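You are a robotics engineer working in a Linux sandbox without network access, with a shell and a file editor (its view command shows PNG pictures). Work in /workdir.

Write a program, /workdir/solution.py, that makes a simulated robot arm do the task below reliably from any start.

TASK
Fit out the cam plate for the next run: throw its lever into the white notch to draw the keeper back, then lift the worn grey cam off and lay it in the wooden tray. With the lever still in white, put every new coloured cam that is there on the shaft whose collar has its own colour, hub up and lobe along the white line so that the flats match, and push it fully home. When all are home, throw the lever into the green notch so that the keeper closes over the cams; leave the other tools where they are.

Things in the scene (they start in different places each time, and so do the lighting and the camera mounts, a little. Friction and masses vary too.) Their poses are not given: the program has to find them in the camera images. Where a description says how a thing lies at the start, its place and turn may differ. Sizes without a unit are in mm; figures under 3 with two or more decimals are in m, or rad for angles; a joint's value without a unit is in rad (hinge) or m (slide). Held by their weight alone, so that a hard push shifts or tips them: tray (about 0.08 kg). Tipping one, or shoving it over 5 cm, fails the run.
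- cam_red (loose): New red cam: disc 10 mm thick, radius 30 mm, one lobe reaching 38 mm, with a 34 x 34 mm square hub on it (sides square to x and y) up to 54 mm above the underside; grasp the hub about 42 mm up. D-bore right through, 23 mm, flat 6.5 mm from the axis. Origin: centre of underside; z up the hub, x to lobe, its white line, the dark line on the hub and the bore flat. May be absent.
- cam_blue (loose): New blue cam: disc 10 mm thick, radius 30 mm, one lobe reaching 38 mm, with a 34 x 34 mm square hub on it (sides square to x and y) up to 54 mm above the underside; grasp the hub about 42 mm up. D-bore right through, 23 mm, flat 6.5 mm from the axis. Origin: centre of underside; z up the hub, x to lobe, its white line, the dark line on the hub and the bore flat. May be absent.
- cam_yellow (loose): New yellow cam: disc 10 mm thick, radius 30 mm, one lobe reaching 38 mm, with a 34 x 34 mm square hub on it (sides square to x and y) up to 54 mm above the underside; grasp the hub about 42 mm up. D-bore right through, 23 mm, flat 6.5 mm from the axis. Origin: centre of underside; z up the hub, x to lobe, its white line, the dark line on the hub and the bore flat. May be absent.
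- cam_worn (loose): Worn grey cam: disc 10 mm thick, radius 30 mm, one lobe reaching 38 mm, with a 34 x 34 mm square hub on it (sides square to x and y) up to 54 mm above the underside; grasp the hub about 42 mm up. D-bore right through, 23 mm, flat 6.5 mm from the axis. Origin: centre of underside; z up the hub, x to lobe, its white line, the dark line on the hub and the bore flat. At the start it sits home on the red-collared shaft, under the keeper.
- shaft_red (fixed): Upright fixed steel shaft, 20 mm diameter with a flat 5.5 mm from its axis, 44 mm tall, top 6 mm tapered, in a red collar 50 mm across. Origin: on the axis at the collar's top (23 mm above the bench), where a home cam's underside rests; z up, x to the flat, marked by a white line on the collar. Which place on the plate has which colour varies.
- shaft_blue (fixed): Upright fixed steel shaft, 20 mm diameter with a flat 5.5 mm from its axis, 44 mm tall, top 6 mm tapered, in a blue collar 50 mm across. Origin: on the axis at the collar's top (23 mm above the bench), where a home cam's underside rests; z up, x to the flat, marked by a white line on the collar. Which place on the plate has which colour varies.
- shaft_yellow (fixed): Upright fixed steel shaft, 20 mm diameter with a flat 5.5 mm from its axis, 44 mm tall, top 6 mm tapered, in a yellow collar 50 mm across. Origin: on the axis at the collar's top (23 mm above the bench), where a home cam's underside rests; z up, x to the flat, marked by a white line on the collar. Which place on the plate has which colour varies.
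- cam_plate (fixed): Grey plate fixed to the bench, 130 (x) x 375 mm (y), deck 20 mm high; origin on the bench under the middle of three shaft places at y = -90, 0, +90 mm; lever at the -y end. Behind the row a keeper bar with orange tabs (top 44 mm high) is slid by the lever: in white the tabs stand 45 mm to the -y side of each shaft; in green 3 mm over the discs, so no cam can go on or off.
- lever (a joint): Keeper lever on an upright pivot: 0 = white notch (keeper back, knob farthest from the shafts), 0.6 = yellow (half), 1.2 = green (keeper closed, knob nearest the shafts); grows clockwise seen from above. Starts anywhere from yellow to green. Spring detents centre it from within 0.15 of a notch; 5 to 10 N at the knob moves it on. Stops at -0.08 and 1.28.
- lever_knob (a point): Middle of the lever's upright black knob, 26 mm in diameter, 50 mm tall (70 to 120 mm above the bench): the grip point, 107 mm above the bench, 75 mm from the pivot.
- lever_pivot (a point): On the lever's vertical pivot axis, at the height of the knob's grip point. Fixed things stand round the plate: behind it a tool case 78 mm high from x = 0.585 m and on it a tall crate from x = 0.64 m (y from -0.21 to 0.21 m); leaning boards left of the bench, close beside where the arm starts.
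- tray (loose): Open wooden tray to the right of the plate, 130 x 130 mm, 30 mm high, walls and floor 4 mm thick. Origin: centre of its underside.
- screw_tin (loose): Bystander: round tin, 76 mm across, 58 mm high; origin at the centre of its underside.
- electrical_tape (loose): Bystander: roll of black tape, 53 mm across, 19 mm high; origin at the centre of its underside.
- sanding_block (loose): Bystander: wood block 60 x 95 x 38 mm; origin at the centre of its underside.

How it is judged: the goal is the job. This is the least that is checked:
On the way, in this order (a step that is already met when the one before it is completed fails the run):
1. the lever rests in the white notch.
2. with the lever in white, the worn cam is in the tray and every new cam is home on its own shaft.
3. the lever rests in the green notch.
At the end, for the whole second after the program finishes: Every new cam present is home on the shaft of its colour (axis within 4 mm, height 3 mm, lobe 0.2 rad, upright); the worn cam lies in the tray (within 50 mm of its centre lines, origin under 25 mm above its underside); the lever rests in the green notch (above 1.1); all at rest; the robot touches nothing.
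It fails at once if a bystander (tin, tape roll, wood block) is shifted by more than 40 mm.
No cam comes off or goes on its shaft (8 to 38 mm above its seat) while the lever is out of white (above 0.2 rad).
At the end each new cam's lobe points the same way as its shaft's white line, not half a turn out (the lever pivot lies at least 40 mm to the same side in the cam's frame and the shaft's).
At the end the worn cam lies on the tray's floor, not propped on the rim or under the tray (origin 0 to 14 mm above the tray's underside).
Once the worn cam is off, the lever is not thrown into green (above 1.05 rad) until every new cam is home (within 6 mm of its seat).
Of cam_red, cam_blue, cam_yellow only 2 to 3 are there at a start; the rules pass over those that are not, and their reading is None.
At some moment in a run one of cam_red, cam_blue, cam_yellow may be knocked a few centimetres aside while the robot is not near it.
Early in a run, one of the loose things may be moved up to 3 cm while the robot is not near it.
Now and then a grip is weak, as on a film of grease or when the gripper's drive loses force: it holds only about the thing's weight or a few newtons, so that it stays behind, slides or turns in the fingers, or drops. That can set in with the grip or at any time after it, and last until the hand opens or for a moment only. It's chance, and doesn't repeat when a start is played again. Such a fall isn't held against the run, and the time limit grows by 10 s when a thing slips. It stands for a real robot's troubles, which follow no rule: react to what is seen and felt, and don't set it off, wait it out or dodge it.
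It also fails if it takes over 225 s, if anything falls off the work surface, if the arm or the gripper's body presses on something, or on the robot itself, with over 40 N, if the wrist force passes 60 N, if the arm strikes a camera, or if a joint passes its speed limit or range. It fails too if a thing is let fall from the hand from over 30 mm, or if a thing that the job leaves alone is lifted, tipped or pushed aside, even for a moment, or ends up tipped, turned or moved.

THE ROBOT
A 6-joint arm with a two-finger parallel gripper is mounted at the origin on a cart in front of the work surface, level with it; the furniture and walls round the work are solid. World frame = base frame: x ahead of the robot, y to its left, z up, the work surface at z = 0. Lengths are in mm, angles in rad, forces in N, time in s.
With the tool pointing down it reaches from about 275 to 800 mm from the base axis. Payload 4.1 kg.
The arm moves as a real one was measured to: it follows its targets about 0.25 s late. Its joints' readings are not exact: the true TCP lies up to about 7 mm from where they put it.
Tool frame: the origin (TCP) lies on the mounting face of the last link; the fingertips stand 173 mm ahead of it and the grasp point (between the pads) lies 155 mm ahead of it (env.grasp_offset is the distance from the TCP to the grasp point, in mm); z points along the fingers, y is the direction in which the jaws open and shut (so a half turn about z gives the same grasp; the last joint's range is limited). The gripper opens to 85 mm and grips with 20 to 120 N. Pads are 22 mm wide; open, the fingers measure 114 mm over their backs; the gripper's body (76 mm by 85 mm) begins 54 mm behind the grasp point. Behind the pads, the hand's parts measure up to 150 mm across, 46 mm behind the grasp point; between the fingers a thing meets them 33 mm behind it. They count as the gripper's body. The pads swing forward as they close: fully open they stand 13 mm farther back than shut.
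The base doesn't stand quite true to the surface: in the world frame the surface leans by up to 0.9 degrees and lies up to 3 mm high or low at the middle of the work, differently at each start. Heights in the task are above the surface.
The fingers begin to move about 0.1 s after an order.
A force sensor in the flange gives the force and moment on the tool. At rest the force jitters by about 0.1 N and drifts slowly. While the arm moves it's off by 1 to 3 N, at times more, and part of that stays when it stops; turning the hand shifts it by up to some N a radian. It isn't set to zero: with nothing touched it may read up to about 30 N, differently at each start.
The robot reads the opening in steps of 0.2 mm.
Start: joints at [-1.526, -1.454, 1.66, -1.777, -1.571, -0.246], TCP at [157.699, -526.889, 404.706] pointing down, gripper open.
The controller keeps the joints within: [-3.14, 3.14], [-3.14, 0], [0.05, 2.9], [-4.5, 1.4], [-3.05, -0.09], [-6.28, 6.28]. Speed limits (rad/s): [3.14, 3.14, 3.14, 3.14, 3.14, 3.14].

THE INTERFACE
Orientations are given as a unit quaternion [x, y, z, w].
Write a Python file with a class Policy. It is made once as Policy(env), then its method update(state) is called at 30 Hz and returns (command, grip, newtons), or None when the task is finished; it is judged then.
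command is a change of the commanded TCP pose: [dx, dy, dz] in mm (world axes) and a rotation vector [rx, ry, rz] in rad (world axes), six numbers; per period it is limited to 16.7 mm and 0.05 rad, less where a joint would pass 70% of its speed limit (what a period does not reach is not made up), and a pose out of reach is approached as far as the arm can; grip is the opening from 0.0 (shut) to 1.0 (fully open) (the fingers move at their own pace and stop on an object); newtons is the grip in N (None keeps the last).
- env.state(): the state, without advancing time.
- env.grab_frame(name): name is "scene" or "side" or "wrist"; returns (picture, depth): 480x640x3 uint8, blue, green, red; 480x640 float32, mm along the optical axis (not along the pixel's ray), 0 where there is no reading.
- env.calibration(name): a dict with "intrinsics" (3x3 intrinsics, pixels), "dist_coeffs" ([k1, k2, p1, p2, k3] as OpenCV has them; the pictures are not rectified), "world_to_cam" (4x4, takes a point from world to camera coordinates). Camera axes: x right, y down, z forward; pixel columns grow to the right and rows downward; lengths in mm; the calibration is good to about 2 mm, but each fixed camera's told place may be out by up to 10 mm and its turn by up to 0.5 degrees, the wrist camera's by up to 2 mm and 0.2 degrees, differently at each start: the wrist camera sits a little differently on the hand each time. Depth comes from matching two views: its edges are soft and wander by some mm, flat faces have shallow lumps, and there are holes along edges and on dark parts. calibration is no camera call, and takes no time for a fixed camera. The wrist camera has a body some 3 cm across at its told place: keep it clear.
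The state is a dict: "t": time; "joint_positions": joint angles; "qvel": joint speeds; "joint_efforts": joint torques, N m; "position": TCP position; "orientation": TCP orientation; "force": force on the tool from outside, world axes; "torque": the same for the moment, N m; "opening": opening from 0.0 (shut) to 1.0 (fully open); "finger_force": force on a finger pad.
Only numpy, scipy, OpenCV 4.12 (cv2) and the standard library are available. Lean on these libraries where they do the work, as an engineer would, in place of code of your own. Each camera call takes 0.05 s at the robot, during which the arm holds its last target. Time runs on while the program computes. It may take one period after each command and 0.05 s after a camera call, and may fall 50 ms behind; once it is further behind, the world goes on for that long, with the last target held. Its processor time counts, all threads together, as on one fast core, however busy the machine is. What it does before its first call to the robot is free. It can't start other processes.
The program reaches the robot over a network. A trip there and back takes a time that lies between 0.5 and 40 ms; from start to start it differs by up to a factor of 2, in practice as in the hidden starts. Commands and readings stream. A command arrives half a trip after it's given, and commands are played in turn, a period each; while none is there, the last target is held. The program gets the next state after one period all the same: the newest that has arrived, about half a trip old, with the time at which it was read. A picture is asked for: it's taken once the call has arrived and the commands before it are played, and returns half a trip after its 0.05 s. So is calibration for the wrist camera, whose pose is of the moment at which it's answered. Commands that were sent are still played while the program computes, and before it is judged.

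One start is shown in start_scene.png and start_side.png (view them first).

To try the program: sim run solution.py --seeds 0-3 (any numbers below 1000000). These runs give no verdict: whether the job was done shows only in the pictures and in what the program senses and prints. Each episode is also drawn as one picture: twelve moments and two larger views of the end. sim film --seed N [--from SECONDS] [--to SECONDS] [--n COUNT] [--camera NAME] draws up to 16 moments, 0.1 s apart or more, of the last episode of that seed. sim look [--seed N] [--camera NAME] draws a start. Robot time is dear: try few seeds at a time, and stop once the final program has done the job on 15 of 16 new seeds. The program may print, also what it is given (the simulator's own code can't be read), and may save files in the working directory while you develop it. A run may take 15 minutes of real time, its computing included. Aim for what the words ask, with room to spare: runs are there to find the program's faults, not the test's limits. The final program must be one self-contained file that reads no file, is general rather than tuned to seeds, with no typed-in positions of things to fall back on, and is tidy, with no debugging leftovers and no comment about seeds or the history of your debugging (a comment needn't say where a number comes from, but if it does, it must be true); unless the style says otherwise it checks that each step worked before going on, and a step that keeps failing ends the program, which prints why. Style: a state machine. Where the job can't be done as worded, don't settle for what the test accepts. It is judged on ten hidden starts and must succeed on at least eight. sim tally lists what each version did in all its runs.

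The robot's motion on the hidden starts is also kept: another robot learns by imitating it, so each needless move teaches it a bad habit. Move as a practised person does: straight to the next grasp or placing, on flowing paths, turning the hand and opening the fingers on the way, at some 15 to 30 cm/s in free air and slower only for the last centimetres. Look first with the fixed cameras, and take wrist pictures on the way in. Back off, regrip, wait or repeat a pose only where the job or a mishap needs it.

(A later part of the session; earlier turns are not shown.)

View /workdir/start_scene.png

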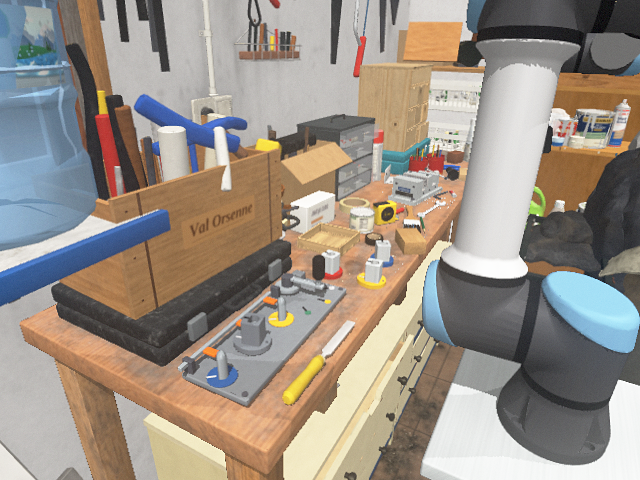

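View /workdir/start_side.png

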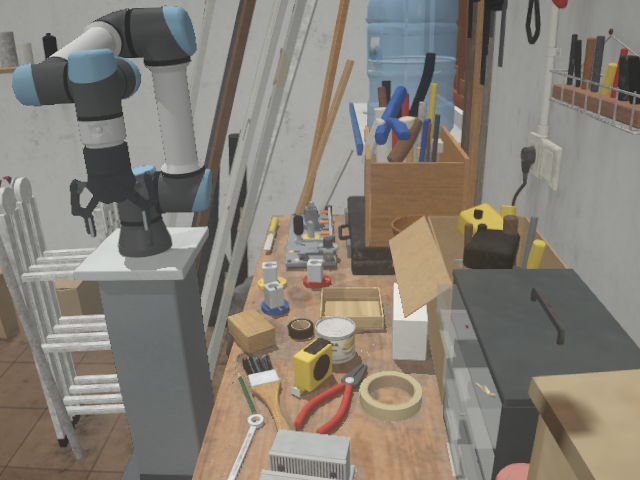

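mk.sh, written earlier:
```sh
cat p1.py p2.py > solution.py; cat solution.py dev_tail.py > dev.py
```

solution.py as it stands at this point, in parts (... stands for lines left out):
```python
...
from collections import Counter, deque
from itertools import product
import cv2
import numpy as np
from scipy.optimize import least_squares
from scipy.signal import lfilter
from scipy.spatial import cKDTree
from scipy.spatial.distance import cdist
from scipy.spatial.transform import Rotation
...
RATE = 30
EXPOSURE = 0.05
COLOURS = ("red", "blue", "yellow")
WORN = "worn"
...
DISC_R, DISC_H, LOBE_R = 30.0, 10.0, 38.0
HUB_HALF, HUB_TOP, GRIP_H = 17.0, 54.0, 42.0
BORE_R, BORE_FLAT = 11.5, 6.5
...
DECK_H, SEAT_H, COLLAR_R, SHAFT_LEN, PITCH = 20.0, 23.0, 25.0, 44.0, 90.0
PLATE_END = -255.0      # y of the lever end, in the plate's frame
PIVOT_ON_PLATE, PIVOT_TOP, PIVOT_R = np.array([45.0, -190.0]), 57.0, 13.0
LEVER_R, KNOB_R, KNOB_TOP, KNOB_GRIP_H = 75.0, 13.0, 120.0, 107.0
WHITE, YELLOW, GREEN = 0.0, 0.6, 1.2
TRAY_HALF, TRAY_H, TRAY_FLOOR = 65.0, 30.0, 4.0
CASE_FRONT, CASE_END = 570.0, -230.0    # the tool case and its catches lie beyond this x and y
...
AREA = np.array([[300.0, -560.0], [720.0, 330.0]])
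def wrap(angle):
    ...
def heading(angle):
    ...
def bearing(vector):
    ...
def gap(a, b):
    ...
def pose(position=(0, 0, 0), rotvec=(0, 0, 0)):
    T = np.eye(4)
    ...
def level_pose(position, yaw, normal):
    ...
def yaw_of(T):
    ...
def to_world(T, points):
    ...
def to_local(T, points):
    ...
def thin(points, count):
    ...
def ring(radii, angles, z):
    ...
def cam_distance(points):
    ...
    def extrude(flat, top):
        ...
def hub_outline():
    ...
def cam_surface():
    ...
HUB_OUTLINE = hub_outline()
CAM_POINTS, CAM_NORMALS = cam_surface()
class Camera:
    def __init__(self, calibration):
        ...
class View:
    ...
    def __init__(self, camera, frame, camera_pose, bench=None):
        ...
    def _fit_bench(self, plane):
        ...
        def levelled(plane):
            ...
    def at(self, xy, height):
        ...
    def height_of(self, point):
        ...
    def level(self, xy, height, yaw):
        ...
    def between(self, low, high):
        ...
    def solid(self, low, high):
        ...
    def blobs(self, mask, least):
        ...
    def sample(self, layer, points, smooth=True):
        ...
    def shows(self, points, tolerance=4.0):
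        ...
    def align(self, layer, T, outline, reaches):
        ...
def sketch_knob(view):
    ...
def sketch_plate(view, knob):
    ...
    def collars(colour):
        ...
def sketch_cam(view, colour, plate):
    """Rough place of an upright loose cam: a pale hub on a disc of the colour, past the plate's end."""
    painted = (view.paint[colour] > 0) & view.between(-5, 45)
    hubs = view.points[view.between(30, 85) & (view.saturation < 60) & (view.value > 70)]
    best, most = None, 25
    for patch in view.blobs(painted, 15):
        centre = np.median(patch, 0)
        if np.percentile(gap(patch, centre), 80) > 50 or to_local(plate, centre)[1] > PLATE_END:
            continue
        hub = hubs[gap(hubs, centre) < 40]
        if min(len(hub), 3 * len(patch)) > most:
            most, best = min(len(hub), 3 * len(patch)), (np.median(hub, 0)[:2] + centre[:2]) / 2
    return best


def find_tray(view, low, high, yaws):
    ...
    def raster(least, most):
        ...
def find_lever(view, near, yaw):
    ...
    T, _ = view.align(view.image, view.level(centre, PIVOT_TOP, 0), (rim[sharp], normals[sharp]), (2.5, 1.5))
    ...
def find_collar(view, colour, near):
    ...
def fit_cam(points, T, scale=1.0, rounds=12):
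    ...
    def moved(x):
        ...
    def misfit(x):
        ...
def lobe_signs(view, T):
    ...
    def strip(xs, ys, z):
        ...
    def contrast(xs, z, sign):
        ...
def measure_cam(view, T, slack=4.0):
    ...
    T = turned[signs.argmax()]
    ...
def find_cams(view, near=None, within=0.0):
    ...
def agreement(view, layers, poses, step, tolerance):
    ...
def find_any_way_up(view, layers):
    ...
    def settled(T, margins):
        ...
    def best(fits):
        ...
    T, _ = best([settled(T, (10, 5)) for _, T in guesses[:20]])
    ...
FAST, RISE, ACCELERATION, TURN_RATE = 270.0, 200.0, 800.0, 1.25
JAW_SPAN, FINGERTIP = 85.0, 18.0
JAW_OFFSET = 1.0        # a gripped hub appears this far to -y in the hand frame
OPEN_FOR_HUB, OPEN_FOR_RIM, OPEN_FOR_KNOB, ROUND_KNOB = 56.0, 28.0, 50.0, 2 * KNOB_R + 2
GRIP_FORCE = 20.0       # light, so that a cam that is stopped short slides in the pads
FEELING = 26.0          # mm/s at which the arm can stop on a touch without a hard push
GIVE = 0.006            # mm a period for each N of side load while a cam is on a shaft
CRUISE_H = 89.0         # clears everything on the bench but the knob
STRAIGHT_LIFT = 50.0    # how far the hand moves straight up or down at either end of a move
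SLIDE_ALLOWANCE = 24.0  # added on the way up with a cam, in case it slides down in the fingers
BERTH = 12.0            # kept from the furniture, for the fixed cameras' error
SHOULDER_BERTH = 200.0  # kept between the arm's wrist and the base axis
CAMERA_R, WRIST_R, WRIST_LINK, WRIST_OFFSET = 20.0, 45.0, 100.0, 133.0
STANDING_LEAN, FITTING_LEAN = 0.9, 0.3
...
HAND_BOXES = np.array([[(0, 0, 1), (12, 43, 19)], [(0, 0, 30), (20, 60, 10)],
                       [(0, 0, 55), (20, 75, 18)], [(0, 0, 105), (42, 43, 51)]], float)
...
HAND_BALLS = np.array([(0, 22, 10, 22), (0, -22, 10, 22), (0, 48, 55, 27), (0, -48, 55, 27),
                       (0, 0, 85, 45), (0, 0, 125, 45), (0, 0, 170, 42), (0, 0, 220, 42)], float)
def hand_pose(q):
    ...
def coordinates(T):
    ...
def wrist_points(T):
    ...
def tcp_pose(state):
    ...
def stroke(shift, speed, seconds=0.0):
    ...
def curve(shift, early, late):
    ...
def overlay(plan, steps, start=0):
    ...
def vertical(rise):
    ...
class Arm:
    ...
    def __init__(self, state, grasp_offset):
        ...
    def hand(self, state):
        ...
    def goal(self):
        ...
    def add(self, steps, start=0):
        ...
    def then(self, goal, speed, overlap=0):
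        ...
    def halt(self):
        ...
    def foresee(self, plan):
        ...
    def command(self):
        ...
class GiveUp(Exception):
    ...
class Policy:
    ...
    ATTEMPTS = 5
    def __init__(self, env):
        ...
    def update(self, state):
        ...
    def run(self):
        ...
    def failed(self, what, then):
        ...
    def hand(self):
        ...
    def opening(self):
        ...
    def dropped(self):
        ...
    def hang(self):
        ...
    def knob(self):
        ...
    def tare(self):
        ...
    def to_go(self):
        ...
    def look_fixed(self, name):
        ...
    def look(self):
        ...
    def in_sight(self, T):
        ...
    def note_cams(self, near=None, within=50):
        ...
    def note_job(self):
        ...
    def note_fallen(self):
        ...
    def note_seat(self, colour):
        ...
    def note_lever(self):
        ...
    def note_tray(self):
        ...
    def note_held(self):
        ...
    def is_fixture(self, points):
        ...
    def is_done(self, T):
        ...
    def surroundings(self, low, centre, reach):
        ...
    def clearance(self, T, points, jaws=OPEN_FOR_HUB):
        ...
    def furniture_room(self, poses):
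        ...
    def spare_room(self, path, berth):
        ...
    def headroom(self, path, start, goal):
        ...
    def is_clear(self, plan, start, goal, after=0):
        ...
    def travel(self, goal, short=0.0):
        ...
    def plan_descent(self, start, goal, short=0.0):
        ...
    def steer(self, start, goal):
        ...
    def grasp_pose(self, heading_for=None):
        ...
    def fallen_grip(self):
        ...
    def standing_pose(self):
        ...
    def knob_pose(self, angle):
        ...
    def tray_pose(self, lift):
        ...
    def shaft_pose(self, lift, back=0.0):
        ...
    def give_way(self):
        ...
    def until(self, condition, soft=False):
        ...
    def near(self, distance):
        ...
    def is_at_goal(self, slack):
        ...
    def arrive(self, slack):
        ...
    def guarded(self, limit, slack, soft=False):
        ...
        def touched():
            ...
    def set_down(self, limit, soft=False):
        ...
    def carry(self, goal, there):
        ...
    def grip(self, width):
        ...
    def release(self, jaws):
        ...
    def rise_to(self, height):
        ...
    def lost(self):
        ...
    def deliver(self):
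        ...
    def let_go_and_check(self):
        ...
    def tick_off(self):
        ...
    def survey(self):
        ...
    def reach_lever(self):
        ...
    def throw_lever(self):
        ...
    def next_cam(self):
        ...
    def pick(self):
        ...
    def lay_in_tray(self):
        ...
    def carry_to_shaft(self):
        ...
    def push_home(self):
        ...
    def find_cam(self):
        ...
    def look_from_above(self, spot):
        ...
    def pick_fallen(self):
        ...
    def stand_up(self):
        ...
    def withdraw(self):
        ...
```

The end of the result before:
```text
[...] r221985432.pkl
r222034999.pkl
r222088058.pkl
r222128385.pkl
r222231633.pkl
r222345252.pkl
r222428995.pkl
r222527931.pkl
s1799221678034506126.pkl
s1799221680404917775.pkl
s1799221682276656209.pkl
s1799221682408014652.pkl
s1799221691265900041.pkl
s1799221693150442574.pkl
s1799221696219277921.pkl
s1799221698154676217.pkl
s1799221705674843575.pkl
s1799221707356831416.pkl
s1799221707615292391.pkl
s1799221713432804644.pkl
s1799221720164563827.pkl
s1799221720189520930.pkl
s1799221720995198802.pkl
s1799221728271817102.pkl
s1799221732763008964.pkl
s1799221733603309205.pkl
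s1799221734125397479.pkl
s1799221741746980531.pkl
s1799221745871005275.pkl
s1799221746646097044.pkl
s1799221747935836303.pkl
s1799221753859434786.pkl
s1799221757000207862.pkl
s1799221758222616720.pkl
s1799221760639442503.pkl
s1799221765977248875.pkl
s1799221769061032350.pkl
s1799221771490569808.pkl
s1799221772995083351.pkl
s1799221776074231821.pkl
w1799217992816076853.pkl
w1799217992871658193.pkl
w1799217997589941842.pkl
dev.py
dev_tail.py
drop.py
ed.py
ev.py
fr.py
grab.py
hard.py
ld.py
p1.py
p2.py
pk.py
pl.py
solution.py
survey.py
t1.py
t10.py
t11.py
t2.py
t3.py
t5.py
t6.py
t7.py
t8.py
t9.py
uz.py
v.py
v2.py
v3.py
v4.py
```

```bash
cd /workdir && cat survey.py ld.py; sim run survey.py --seeds 411 2>&1 | tail -8; cat > t12.py <<'E'
from ld import *
import glob
class Env:
    grasp_offset=154.7
    def __init__(s,d): s.d=d
    def state(s): return s.d['state']
    def calibration(s,n): return s.d[n][1]
    def grab_frame(s,n): return s.d[n][0]
def stats(view,colour,plate):
    painted = (view.paint[colour] > 0) & view.between(-5, 45)
    hubs = view.points[view.between(30, 85) & (view.saturation < 60) & (view.value > 70)]
    o=[]
    for patch in view.blobs(painted, 15):
        c = np.median(patch, 0)
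        if np.percentile(gap(patch, c), 80) > 50 or to_local(plate, c)[1] > PLATE_END: continue
        hub = hubs[gap(hubs, c) < 40]
        if len(hub)>10:
            h=np.array([view.height_of(p) for p in patch])
            o.append('%s n%d hub%d h%.0f/%.0f d%.0f'%(c[:2].round(),len(patch),len(hub),np.median(h),np.percentile(h,90),gap(np.median(hub,0),c)))
    return o
if __name__=='__main__':
  for i,fn in enumerate(sorted(glob.glob('d/s*.pkl'))):
    P=Policy(Env(pickle.load(open(fn,'rb'))));g=P.survey();next(g)
    try: next(g)
    except StopIteration as e: r=e.value
    a,b=P.look_fixed('scene'),P.look_fixed('side')
    for c in COLOURS: print(i,c[0],c in P.cams,stats(a,c,P.plate),stats(b,c,P.plate))
E
python3 t12.py
```

View /workdir/pics/look_3.png

```text
import numpy as np, pickle, time
from scipy.spatial.transform import Rotation as R
def rot(y): return R.from_euler('z',y)*R.from_euler('x',np.pi)
class Policy:
    def __init__(s, env):
        s.env=env; st=env.state(); s.p=st['position'].copy(); s.r=R.from_quat(st['orientation'])
        s.log=[];s.fr=[];s.g=s.run();s.grip=1.
    def snap(s,n,tag):
        a=s.env.state();f=s.env.grab_frame(n);b=s.env.state();c=s.env.calibration(n);e=s.env.state()
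        s.fr.append(dict(n=n,tag=tag,a=a,b=b,e=e,f=f,c=c))
    def go(s,p,y,v=220,snaps=()):
        p=np.array(p,float);d=p-s.p;rv=(rot(y)*s.r.inv()).as_rotvec()
        n=int(max(np.linalg.norm(d)/v*1.5,np.linalg.norm(rv)*1.4,.5)*30);u=np.linspace(0,1,n+1);w=np.diff(3*u*u-2*u**3)
        for i,k in enumerate(w):
            s.p=s.p+d*k;s.r=R.from_rotvec(rv*k)*s.r
            yield np.r_[d*k,rv*k]
            if any(int(f*n)==i for f in snaps): s.snap('wrist','mov')
        for i in range(18): yield np.zeros(6)
        s.snap('wrist','still')
    def run(s):
        s.snap('scene','s');s.snap('side','s')
        yield from s.go((430,-300,380),-.6,snaps=(.7,))
        s.grip=.7
        yield from s.go((440,-280,290),0)
        yield from s.go((430,-50,340),0,snaps=(.3,.5,.7,.95))
        s.snap('scene','s')
        yield from s.go((460,100,330),0,snaps=(.5,))
        yield from s.go((465,110,270),0)
        pickle.dump((s.log,s.fr),open(f'd/w{time.time_ns()}.pkl','wb'))
    def update(s, st):
        s.log.append((st,s.p.copy()))
        c=next(s.g,None)
        return None if c is None else (c,s.grip,40)
from uz import unz
from solution import *
import pickle,sys,time
np.set_printoptions(precision=2,suppress=True,linewidth=220)
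def load(fn):
    d=unz(pickle.load(open(fn,'rb')));C={k:Camera(c) for k,c in d['cal'].items()}
    def V(i):
        f=d['fr'][i];return View(C[f['cam']],(f['img'],f['depth']),f['pose'],f['bench'])
    return d,V
def sh(T): return None if T is None else '(%.1f %.1f %.1f y%.3f t%.3f)'%(*T[:3,3],yaw_of(T),np.arccos(T[2,2]))
seed 411: ran (11.72 s)
  peaks (forces smoothed over 0.04 s; joint_speed as a share of its limit): {'wrist_N': 0.83, 'joint_speed': 0.28}
seed 411 drawn, picture: /workdir/pics/film_106_411.png
1 run
0 r True ['[ 437. -389.] n67 hub136 h9/13 d17'] ['[ 461. -425.] n208 hub273 h6/9 d13']
0 b True ['[ 584. -263.] n124 hub143 h8/11 d11'] ['[ 597. -303.] n159 hub195 h3/8 d10']
0 y False [] []
1 r False [] []
1 b True ['[ 403. -219.] n191 hub247 h8/12 d8'] ['[ 391. -252.] n44 hub186 h7/20 d16']
1 y True ['[ 470. -334.] n19 hub144 h12/20 d25', '[ 413. -339.] n33 hub168 h9/14 d24'] ['[ 444. -358.] n79 hub211 h4/7 d14']
2 r True ['[ 401. -318.] n87 hub197 h6/10 d14'] ['[ 430. -336.] n188 hub189 h6/10 d13']
2 b True ['[ 491. -197.] n137 hub200 h9/12 d13'] ['[ 515. -226.] n138 hub165 h8/14 d9']
2 y True ['[ 403. -208.] n220 hub190 h8/12 d8'] []
3 r True ['[ 533. -220.] n62 hub34 h5/9 d17', '[ 486. -236.] n41 hub46 h9/20 d15'] []
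3 b True ['[ 461. -340.] n90 hub138 h5/9 d18'] []
3 y True ['[ 386. -271.] n180 hub193 h5/9 d6'] []
4 r False [] []
4 b True ['[ 428. -322.] n125 hub179 h7/10 d8'] ['[ 437. -360.] n160 hub224 h7/10 d15']
4 y True ['[ 438. -207.] n185 hub239 h8/11 d8'] ['[ 462. -241.] n58 hub141 h6/10 d23']
5 r True ['[ 418. -227.] n187 hub168 h4/7 d8'] ['[ 447. -260.] n110 hub130 h5/7 d19', '[ 406. -247.] n17 hub146 h9/12 d23']
5 b False [] []
5 y True ['[ 402. -359.] n142 hub138 h2/6 d7'] ['[ 423. -400.] n144 hub176 h7/11 d17']
6 r True ['[ 460. -309.] n107 hub129 h7/10 d23'] ['[ 451. -351.] n193 hub193 h6/9 d11']
6 b True ['[ 386. -234.] n173 hub194 h6/9 d8'] ['[ 389. -275.] n128 hub154 h7/11 d14']
6 y False [] []
7 r True ['[ 481. -195.] n177 hub219 h7/10 d7'] ['[ 507. -243.] n117 hub139 h7/11 d16']
7 b False [] []
7 y True ['[ 430. -321.] n129 hub165 h8/11 d8'] []
8 r True ['[ 413. -230.] n186 hub208 h7/11 d5'] ['[ 400. -260.] n26 hub156 h15/24 d23', '[ 446. -243.] n42 hub167 h5/7 d24']
8 b True ['[ 540. -252.] n20 hub103 h12/21 d22', '[ 493. -267.] n36 hub111 h7/20 d17'] ['[ 532. -280.] n73 hub150 h9/17 d17']
8 y True ['[ 455. -371.] n29 hub139 h10/18 d25', '[ 413. -360.] n92 hub139 h8/13 d16'] []
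9 r True ['[ 473. -199.] n190 hub205 h6/9 d8'] ['[ 500. -240.] n112 hub173 h5/10 d16']
9 b False [] []
9 y True ['[ 438. -300.] n125 hub190 h5/8 d7'] ['[ 457. -345.] n84 hub175 h5/8 d15']
10 r True ['[ 501. -228.] n94 hub148 h7/11 d16'] ['[ 541. -261.] n78 hub159 h7/9 d13']
10 b True ['[ 475. -349.] n53 hub143 h6/12 d22'] ['[ 480. -382.] n58 hub192 h8/10 d14']
10 y True ['[ 402. -254.] n182 hub171 h8/12 d10'] []
11 r True ['[ 393. -198.] n201 hub223 h6/9 d5'] ['[ 422. -230.] n31 hub170 h6/9 d21']
11 b True ['[ 525. -177.] n24 hub15 h9/22 d31', '[ 482. -199.] n69 hub86 h8/19 d9'] []
11 y True ['[ 385. -297.] n93 hub181 h8/11 d16'] []
12 r True ['[ 391. -329.] n138 hub167 h7/13 d8'] ['[ 409. -372.] n190 hub233 h7/12 d15']
12 b True ['[ 413. -204.] n56 hub238 h8/10 d17', '[ 377. -228.] n21 hub221 h8/10 d24'] ['[ 421. -253.] n37 hub163 h8/14 d24']
12 y True ['[ 504. -244.] n102 hub177 h8/11 d11'] []
13 r True ['[ 399. -346.] n136 hub162 h8/12 d7'] ['[ 427. -387.] n161 hub209 h6/10 d15']
13 b True ['[ 532. -229.] n26 hub11 h13/17 d24', '[ 486. -250.] n39 hub35 h7/15 d9'] []
13 y False [] []
14 r True ['[ 500. -238.] n158 hub177 h6/12 d9'] ['[ 490. -291.] n52 hub179 h7/11 d19', '[ 527. -272.] n38 hub187 h9/17 d22']
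14 b True ['[ 455. -333.] n40 hub160 h11/14 d24', '[ 411. -339.] n55 hub168 h7/10 d17'] ['[ 453. -358.] n18 hub192 h10/11 d27', '[ 428. -378.] n51 hub227 h8/10 d10']
14 y True ['[ 395. -194.] n210 hub207 h7/11 d7'] []
15 r False [] []
15 b True ['[ 392. -233.] n177 hub206 h5/8 d8'] []
15 y True ['[ 534. -183.] n51 hub12 h9/22 d30', '[ 491. -208.] n47 hub35 h7/12 d11'] []
16 r False [] []
16 b True ['[ 422. -171.] n192 hub212 h8/11 d7'] []
16 y True ['[ 398. -337.] n156 hub143 h7/11 d7'] []
17 r True ['[ 398. -350.] n111 hub167 h6/10 d12'] ['[ 406. -406.] n178 hub203 h7/10 d15']
17 b True ['[ 385. -207.] n185 hub200 h7/10 d8'] ['[ 405. -265.] n52 hub131 h10/19 d23', '[ 361. -267.] n41 hub160 h9/18 d20']
17 y True ['[ 495. -231.] n181 hub189 h5/8 d4'] ['[ 481. -299.] n41 hub156 h4/10 d20']
18 r True ['[ 431. -293.] n154 hub170 h9/13 d9'] ['[ 449. -338.] n142 hub174 h6/9 d18']
18 b True ['[ 458. -184.] n126 hub167 h8/11 d14'] []
18 y False [] []
19 r True ['[ 445. -291.] n167 hub164 h6/9 d10'] ['[ 451. -332.] n187 hub187 h7/10 d15']
19 b False [] []
19 y True ['[ 515. -249.] n54 hub109 h7/18 d19', '[ 564. -226.] n22 hub66 h8/20 d29'] ['[ 512. -275.] n26 hub184 h7/13 d21']
20 r False [] []
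20 b True ['[ 489. -200.] n165 hub139 h3/7 d11'] ['[ 488. -246.] n84 hub131 h6/10 d14', '[ 524. -221.] n15 hub113 h7/9 d29']
20 y True ['[ 441. -348.] n149 hub125 h0/4 d9'] ['[ 442. -395.] n116 hub182 h4/8 d14']
21 r True ['[ 405. -185.] n157 hub200 h8/11 d13'] ['[ 440. -224.] n43 hub179 h7/18 d24']
21 b True ['[ 525. -255.] n19 hub152 h7/11 d16'] []
21 y True ['[ 390. -294.] n46 hub142 h9/11 d14'] []
22 r True ['[ 526. -242.] n175 hub170 h7/9 d10'] []
22 b True ['[ 402. -257.] n171 hub221 h9/12 d8'] []
22 y True ['[ 383. -351.] n89 hub175 h7/11 d14'] []
23 r True ['[ 424. -319.] n134 hub179 h7/12 d12'] ['[ 439. -374.] n192 hub206 h7/10 d16']
23 b False [] []
23 y True ['[ 445. -232.] n205 hub165 h7/11 d8'] ['[ 463. -280.] n37 hub182 h2/5 d20']
24 r True ['[ 510. -447.] n38 hub124 h7/9 d24', '[ 463. -447.] n45 hub136 h7/10 d16'] ['[ 494. -474.] n235 hub257 h9/13 d16']
24 b False [] []
24 y True ['[ 437. -298.] n166 hub175 h7/11 d10'] []
25 r True ['[ 386. -236.] n188 hub208 h6/11 d7'] ['[ 393. -273.] n148 hub156 h6/10 d11']
25 b True ['[ 479. -171.] n171 hub178 h8/11 d11'] ['[ 492. -203.] n49 hub165 h5/7 d11']
25 y False [] []
26 r False [] []
26 b True ['[ 380. -314.] n153 hub194 h8/11 d7'] ['[ 401. -349.] n164 hub207 h5/10 d12']
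26 y True ['[ 558. -495.] n8 hub184 h37/42 d12', '[ 421. -192.] n221 hub201 h10/12 d7'] ['[ 442. -232.] n75 hub156 h3/6 d15']
27 r True ['[ 422. -368.] n159 hub144 h5/8 d9'] ['[ 430. -405.] n217 hub259 h9/13 d12']
27 b True ['[ 384. -206.] n171 hub212 h6/9 d9'] ['[ 397. -244.] n135 hub175 h8/13 d15']
27 y False [] []
28 r True ['[ 453. -234.] n162 hub190 h7/10 d9'] ['[ 476. -279.] n73 hub151 h7/9 d22']
28 b False [] []
28 y True ['[ 436. -350.] n142 hub146 h7/11 d7'] []
29 r True ['[ 389. -307.] n170 hub162 h6/9 d9'] ['[ 398. -344.] n202 hub163 h7/11 d12']
29 b False [] []
29 y True ['[ 521. -257.] n130 hub164 h6/8 d8'] ['[ 497. -288.] n39 hub181 h7/11 d22']
30 r True ['[ 424. -232.] n168 hub231 h6/9 d8'] ['[ 429. -271.] n115 hub157 h6/9 d22']
30 b True ['[ 548. -218.] n36 hub184 h5/8 d23', '[ 508. -232.] n35 hub191 h8/10 d19'] ['[ 516. -254.] n136 hub142 h7/13 d15']
30 y True ['[ 401. -319.] n142 hub147 h8/11 d12'] ['[ 399. -363.] n96 hub184 h5/8 d14']
31 r True ['[ 395. -335.] n156 hub158 h7/10 d10'] ['[ 402. -375.] n85 hub184 h7/9 d9']
31 b False [] []
31 y True ['[ 500. -229.] n55 hub206 h8/11 d15'] []
```

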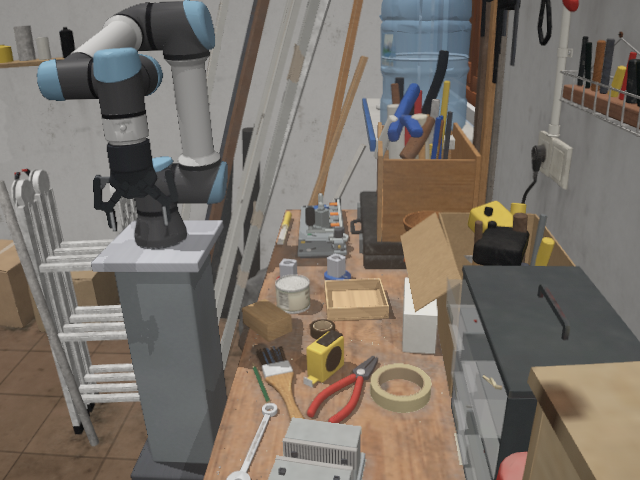

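```bash
cd /workdir && cat > t13.py <<'E'
from t12 import *
log,fr=pickle.load(open(sorted(glob.glob('d/w*.pkl'))[-1],'rb'))
d={'state':fr[0]['a'],'scene':(fr[0]['f'],fr[0]['c']),'side':(fr[1]['f'],fr[1]['c']),'wrist':(fr[2]['f'],fr[2]['c'])}
pickle.dump(d,open('d/s9_411.pkl','wb'))
P=Policy(Env(d));g=P.survey();next(g)
try: next(g)
except StopIteration as e: r=e.value
a,b=P.look_fixed('scene'),P.look_fixed('side')
for c in COLOURS: print(c[0],P.cams[c][:2,3] if c in P.cams else None,stats(a,c,P.plate),stats(b,c,P.plate))
o=[]
for v,box in((a,np.s_[170:330,280:440]),(b,np.s_[240:400,230:390])):
    im=v.image.copy();im[(v.paint['yellow']>0)&v.between(-5,45)]=(255,0,255);o+= [v.image[box],im[box]]
cv2.imwrite('a.png',cv2.resize(np.vstack([np.hstack(o[:2]),np.hstack(o[2:])]),None,fx=3,fy=3,interpolation=0))
E
python3 t13.py
```

View /workdir/a.png

```text
r [ 390.72 -266.38] ['[ 389. -263.] n171 hub182 h7/10 d7'] []
b [ 493.93 -246.45] ['[ 487. -246.] n60 hub150 h6/10 d14'] ['[ 490. -269.] n22 hub161 h10/16 d22']
y [ 412.06 -360.77] ['[ 419. -355.] n11 hub251 h33/39 d18'] []
```

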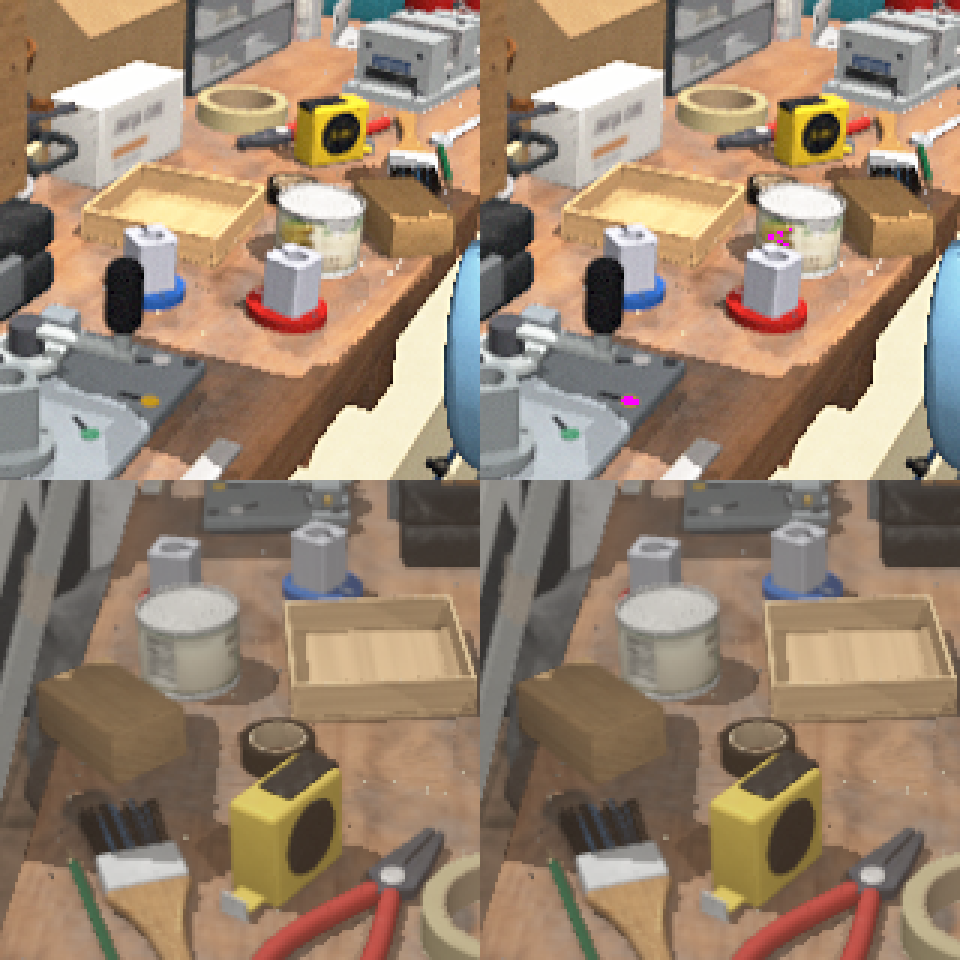

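```bash
cd /workdir && cat > mont.py <<'E'
import cv2,sys,glob,numpy as np,os
t=[]
for s in range(int(sys.argv[1]),int(sys.argv[1])+8):
    im=cv2.imread(max(glob.glob(f'pics/film_*_{s}.png' if s!=411 else 'pics/film_105_411.png'),key=os.path.getmtime))
    a=im[725:1125,0:480].copy();b=cv2.resize(im[850:1050,810:1010],(400,400))[:,:]
    cv2.putText(a,str(s),(5,25),0,.9,(0,255,255),2);t.append(np.hstack([a,b]))
cv2.imwrite(sys.argv[2],np.vstack([np.hstack(t[i:i+2]) for i in range(0,8,2)]))
E
python3 mont.py 400 a.png; python3 mont.py 408 b.png
```

View /workdir/a.png

View /workdir/b.png

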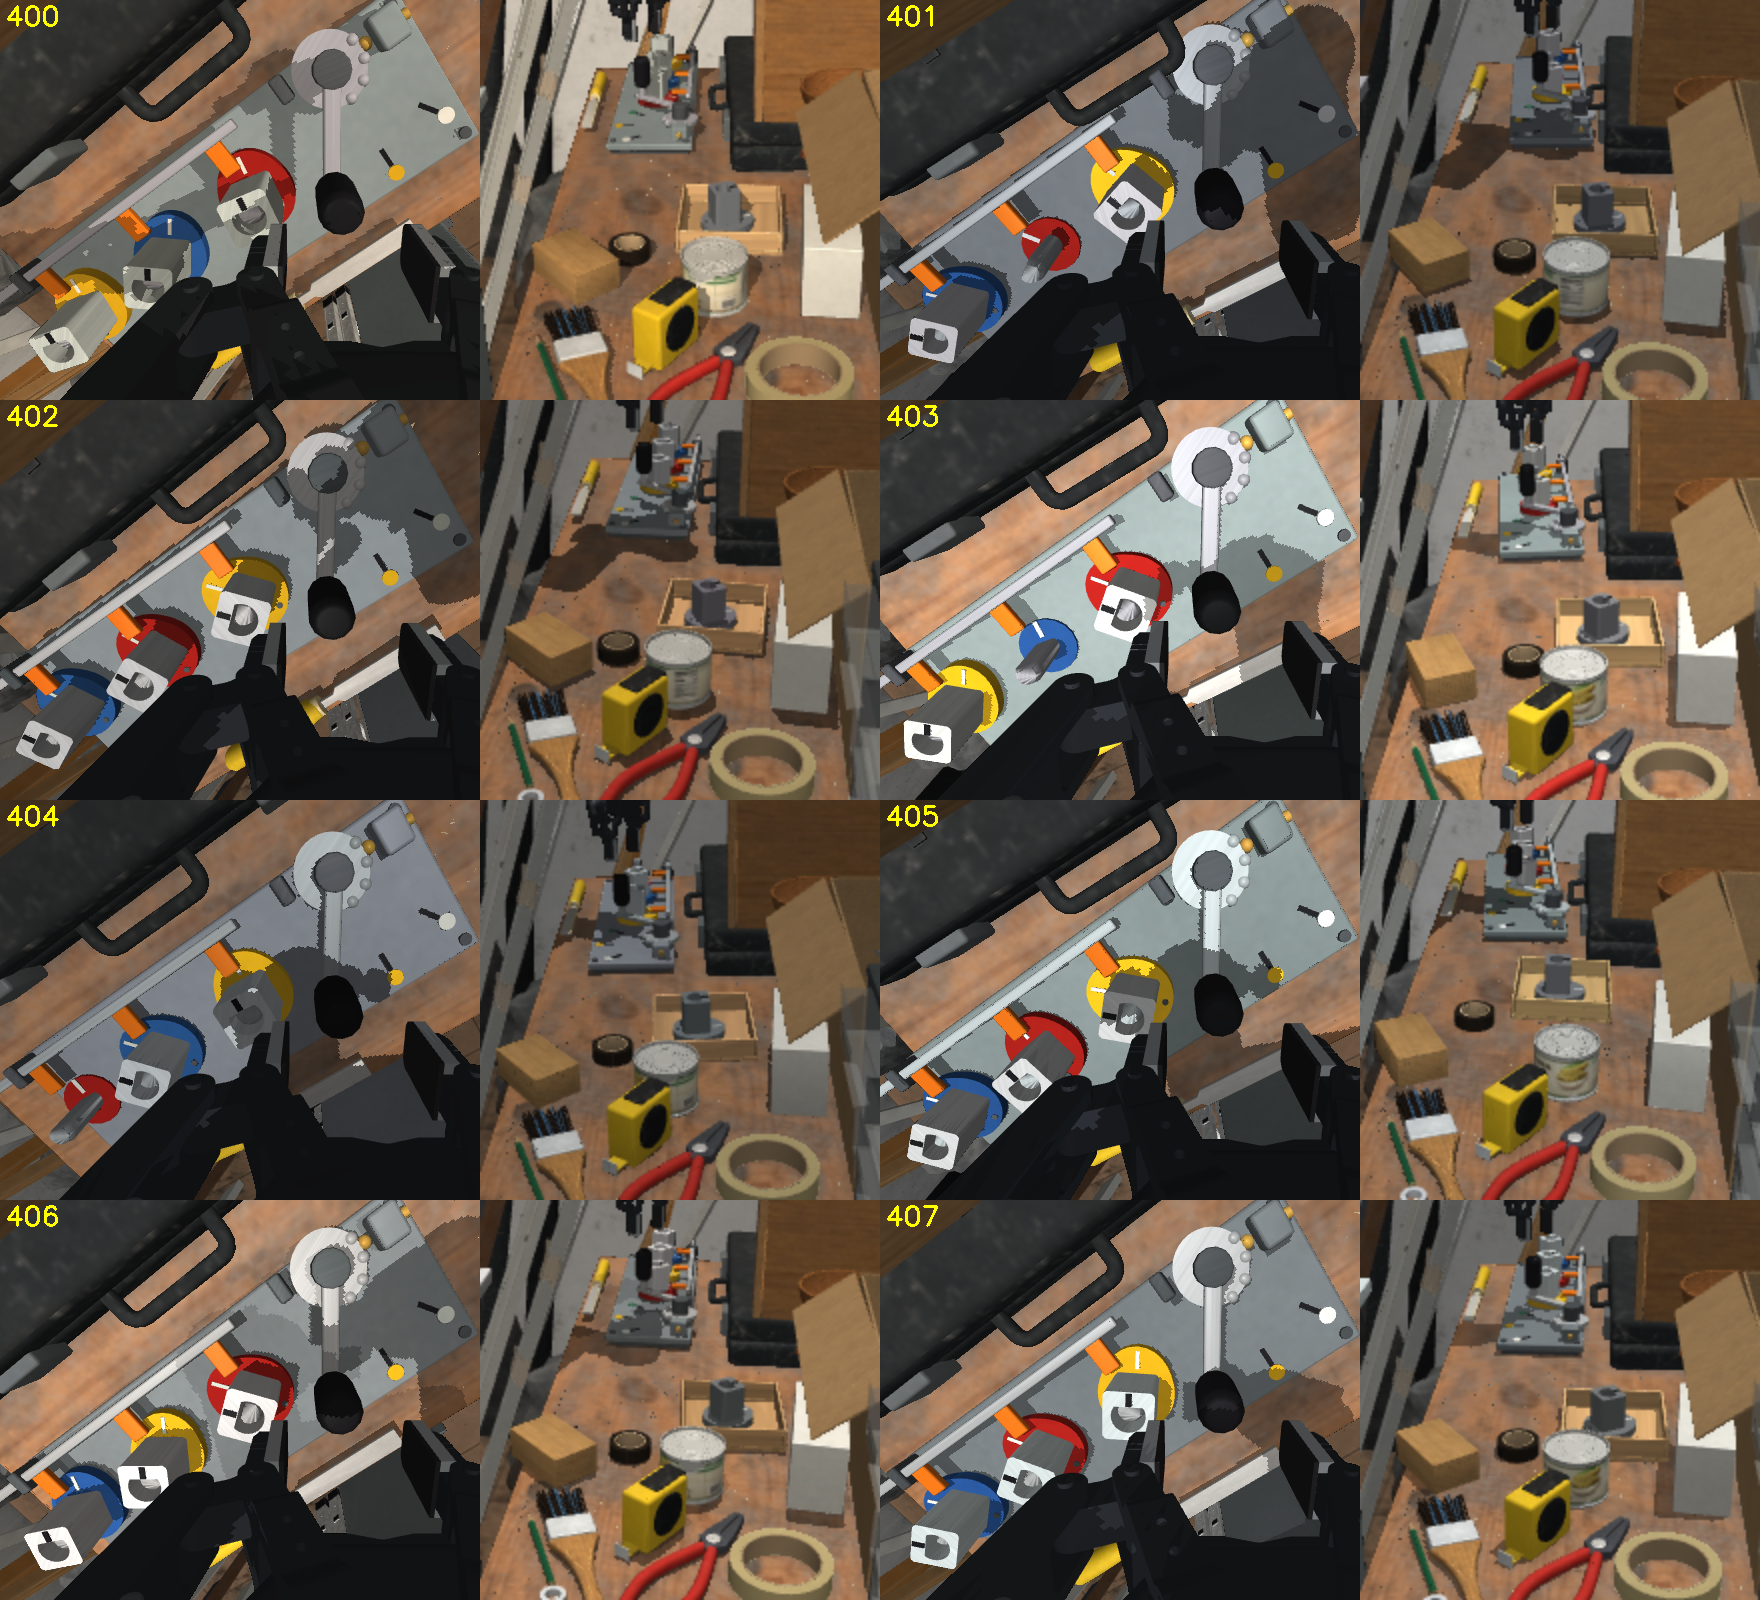

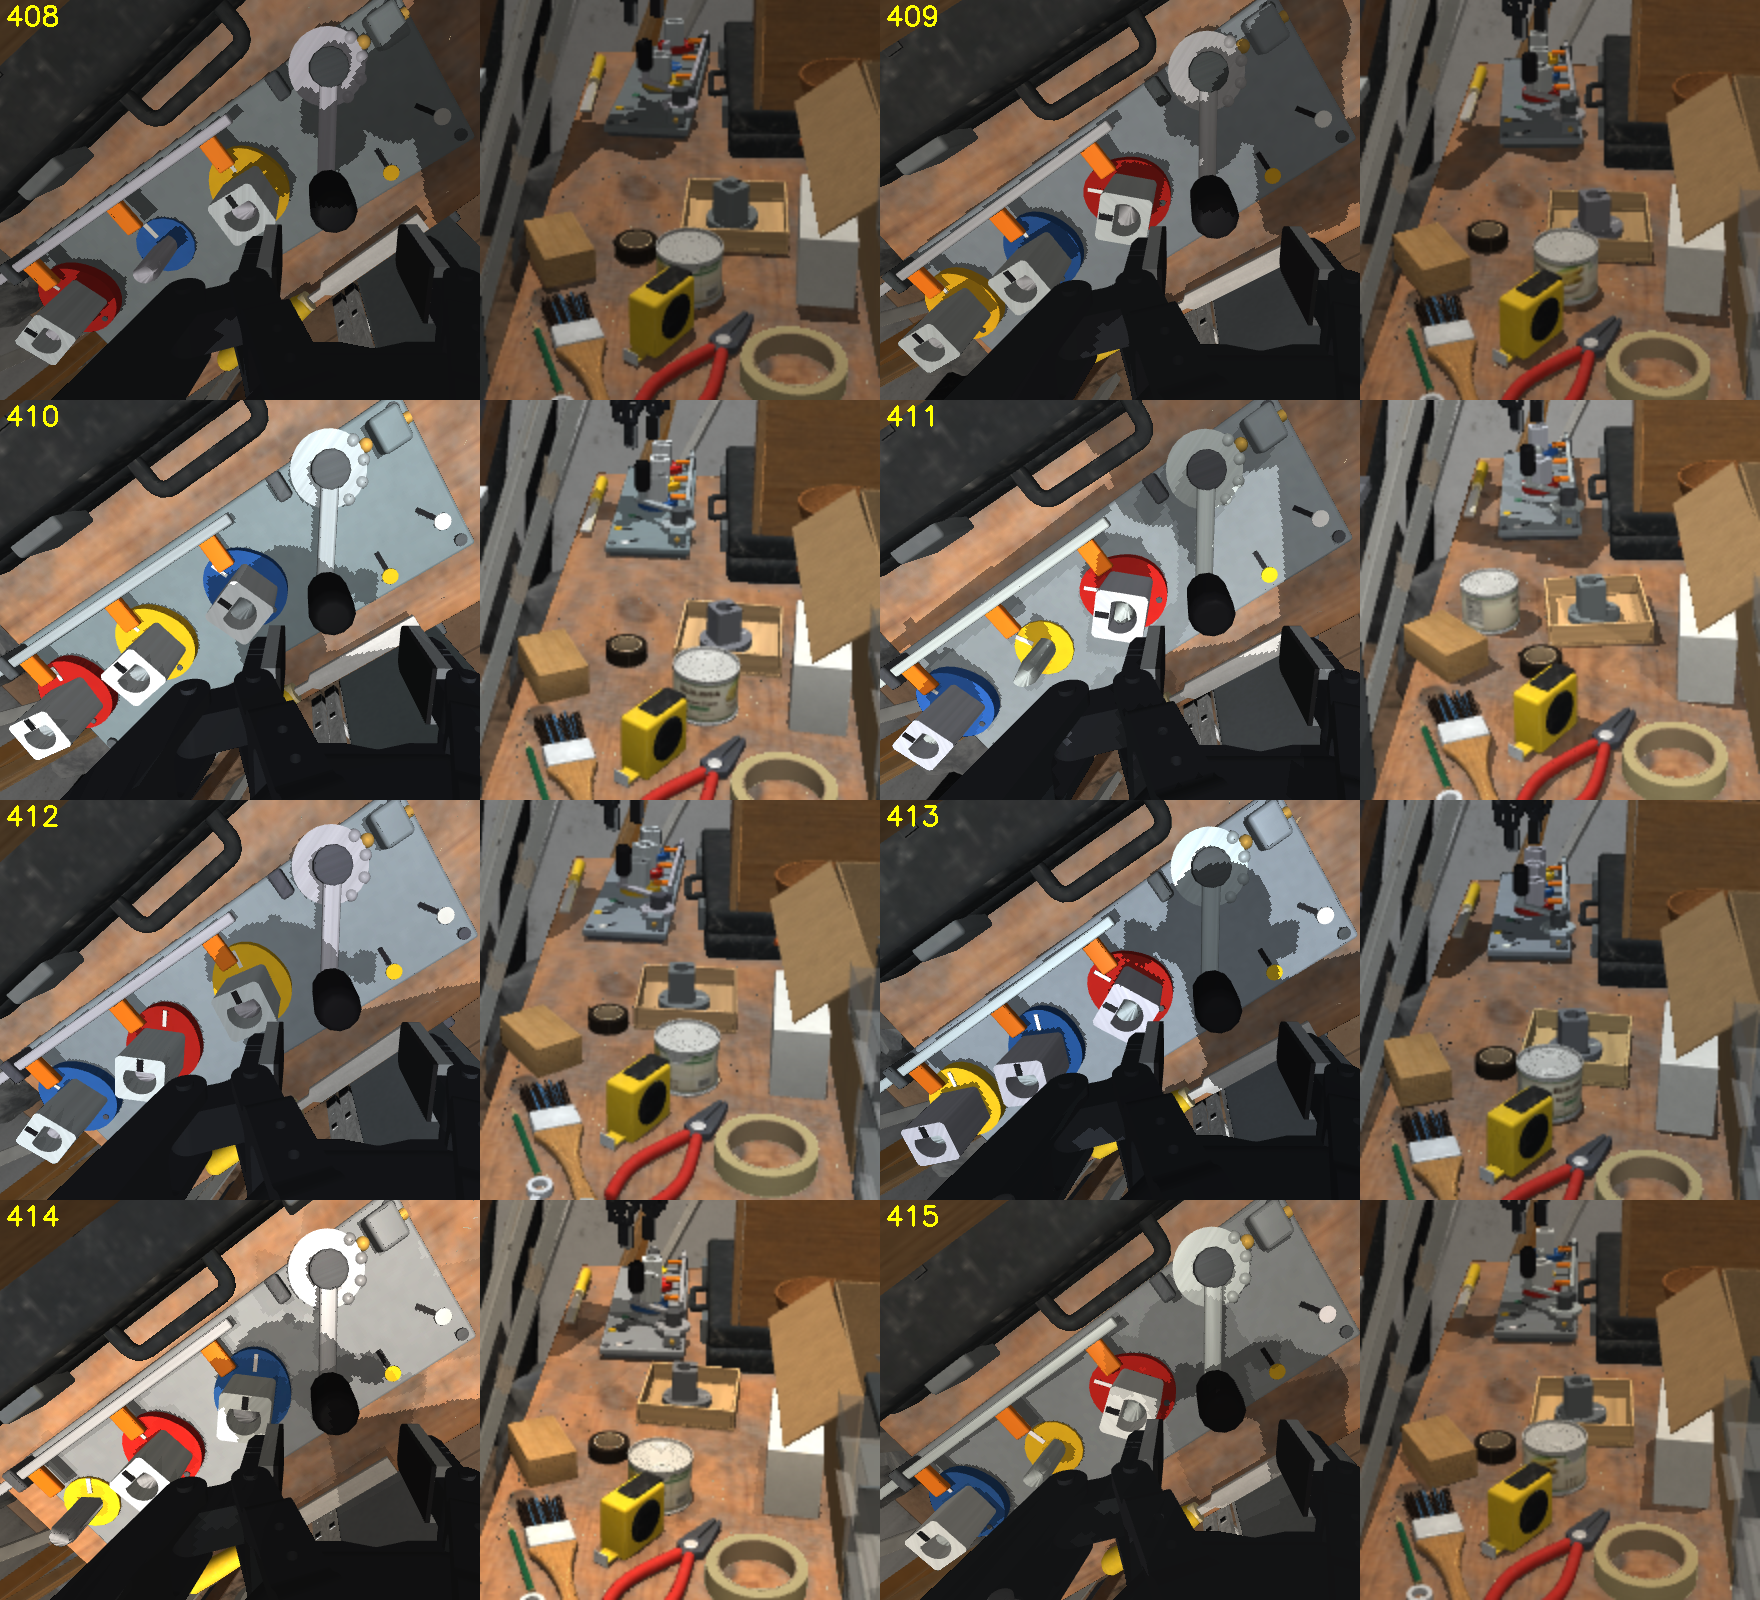

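```bash
cd /workdir && python3 t11.py | grep -v '^   ' > before.txt; python3 - <<'E'
s=open('p1.py').read()
a="""        if np.percentile(gap(patch, centre), 80) > 50 or to_local(plate, centre)[1] > PLATE_END:
            continue
"""
b="""        disc_like = np.percentile(gap(patch, centre), 80) <= 50 and view.height_of(centre) < DISC_H + 12
        if not disc_like or to_local(plate, centre)[1] > PLATE_END:
            continue
"""
assert a in s;open('p1.py','w').write(s.replace(a,b))
E
sh mk.sh; python3 t11.py | grep -v '^   ' > after.txt; wc -l after.txt; diff before.txt after.txt; sim run solution.py --seeds 500-507 2>&1 | grep -v drawn
```

```text
33 after.txt
33c33
< 32 reach lever 0.60 [ 554. -388.] {'r': [391, -266], 'b': [494, -246], 'y': [412, -361]}
---
> 32 reach lever 0.60 [ 554. -388.] {'r': [391, -266], 'b': [494, -246]}
seed 500: ran (45.27 s, 0.55 s of it while the program computed)
  peaks (forces smoothed over 0.04 s; joint_speed as a share of its limit): {'wrist_N': 16.46, 'joint_speed': 0.45}
  printed:
    Done: the cams are home and the keeper is closed.
seed 501: ran (47.95 s, 0.53 s of it while the program computed)
  peaks (forces smoothed over 0.04 s; joint_speed as a share of its limit): {'wrist_N': 18.29, 'joint_speed': 0.45}
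  printed:
    Done: the cams are home and the keeper is closed.
seed 502: ran (45.58 s, 0.37 s of it while the program computed)
  peaks (forces smoothed over 0.04 s; joint_speed as a share of its limit): {'wrist_N': 15.34, 'joint_speed': 0.45}
  printed:
    Done: the cams are home and the keeper is closed.
seed 503: ran (35.67 s, 0.56 s of it while the program computed)
  peaks (forces smoothed over 0.04 s; joint_speed as a share of its limit): {'wrist_N': 10.18, 'joint_speed': 0.51}
  printed:
    Done: the cams are home and the keeper is closed.
seed 504: ran (44.98 s, 0.39 s of it while the program computed)
  peaks (forces smoothed over 0.04 s; joint_speed as a share of its limit): {'wrist_N': 16.13, 'joint_speed': 0.45}
  printed:
    Done: the cams are home and the keeper is closed.
seed 505: ran (36.57 s, 0.34 s of it while the program computed)
  peaks (forces smoothed over 0.04 s; joint_speed as a share of its limit): {'wrist_N': 19.03, 'joint_speed': 0.45}
  printed:
    Done: the cams are home and the keeper is closed.
seed 506: ran (48.91 s, 0.45 s of it while the program computed)
  peaks (forces smoothed over 0.04 s; joint_speed as a share of its limit): {'wrist_N': 13.58, 'joint_speed': 0.46}
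  printed:
    24.8 s: red cam slipped out of the fingers
    Done: the cams are home and the keeper is closed.
seed 507: ran (46.44 s, 0.36 s of it while the program computed)
  peaks (forces smoothed over 0.04 s; joint_speed as a share of its limit): {'wrist_N': 17.41, 'joint_speed': 0.55}
  printed:
    Done: the cams are home and the keeper is closed.
8 run
```

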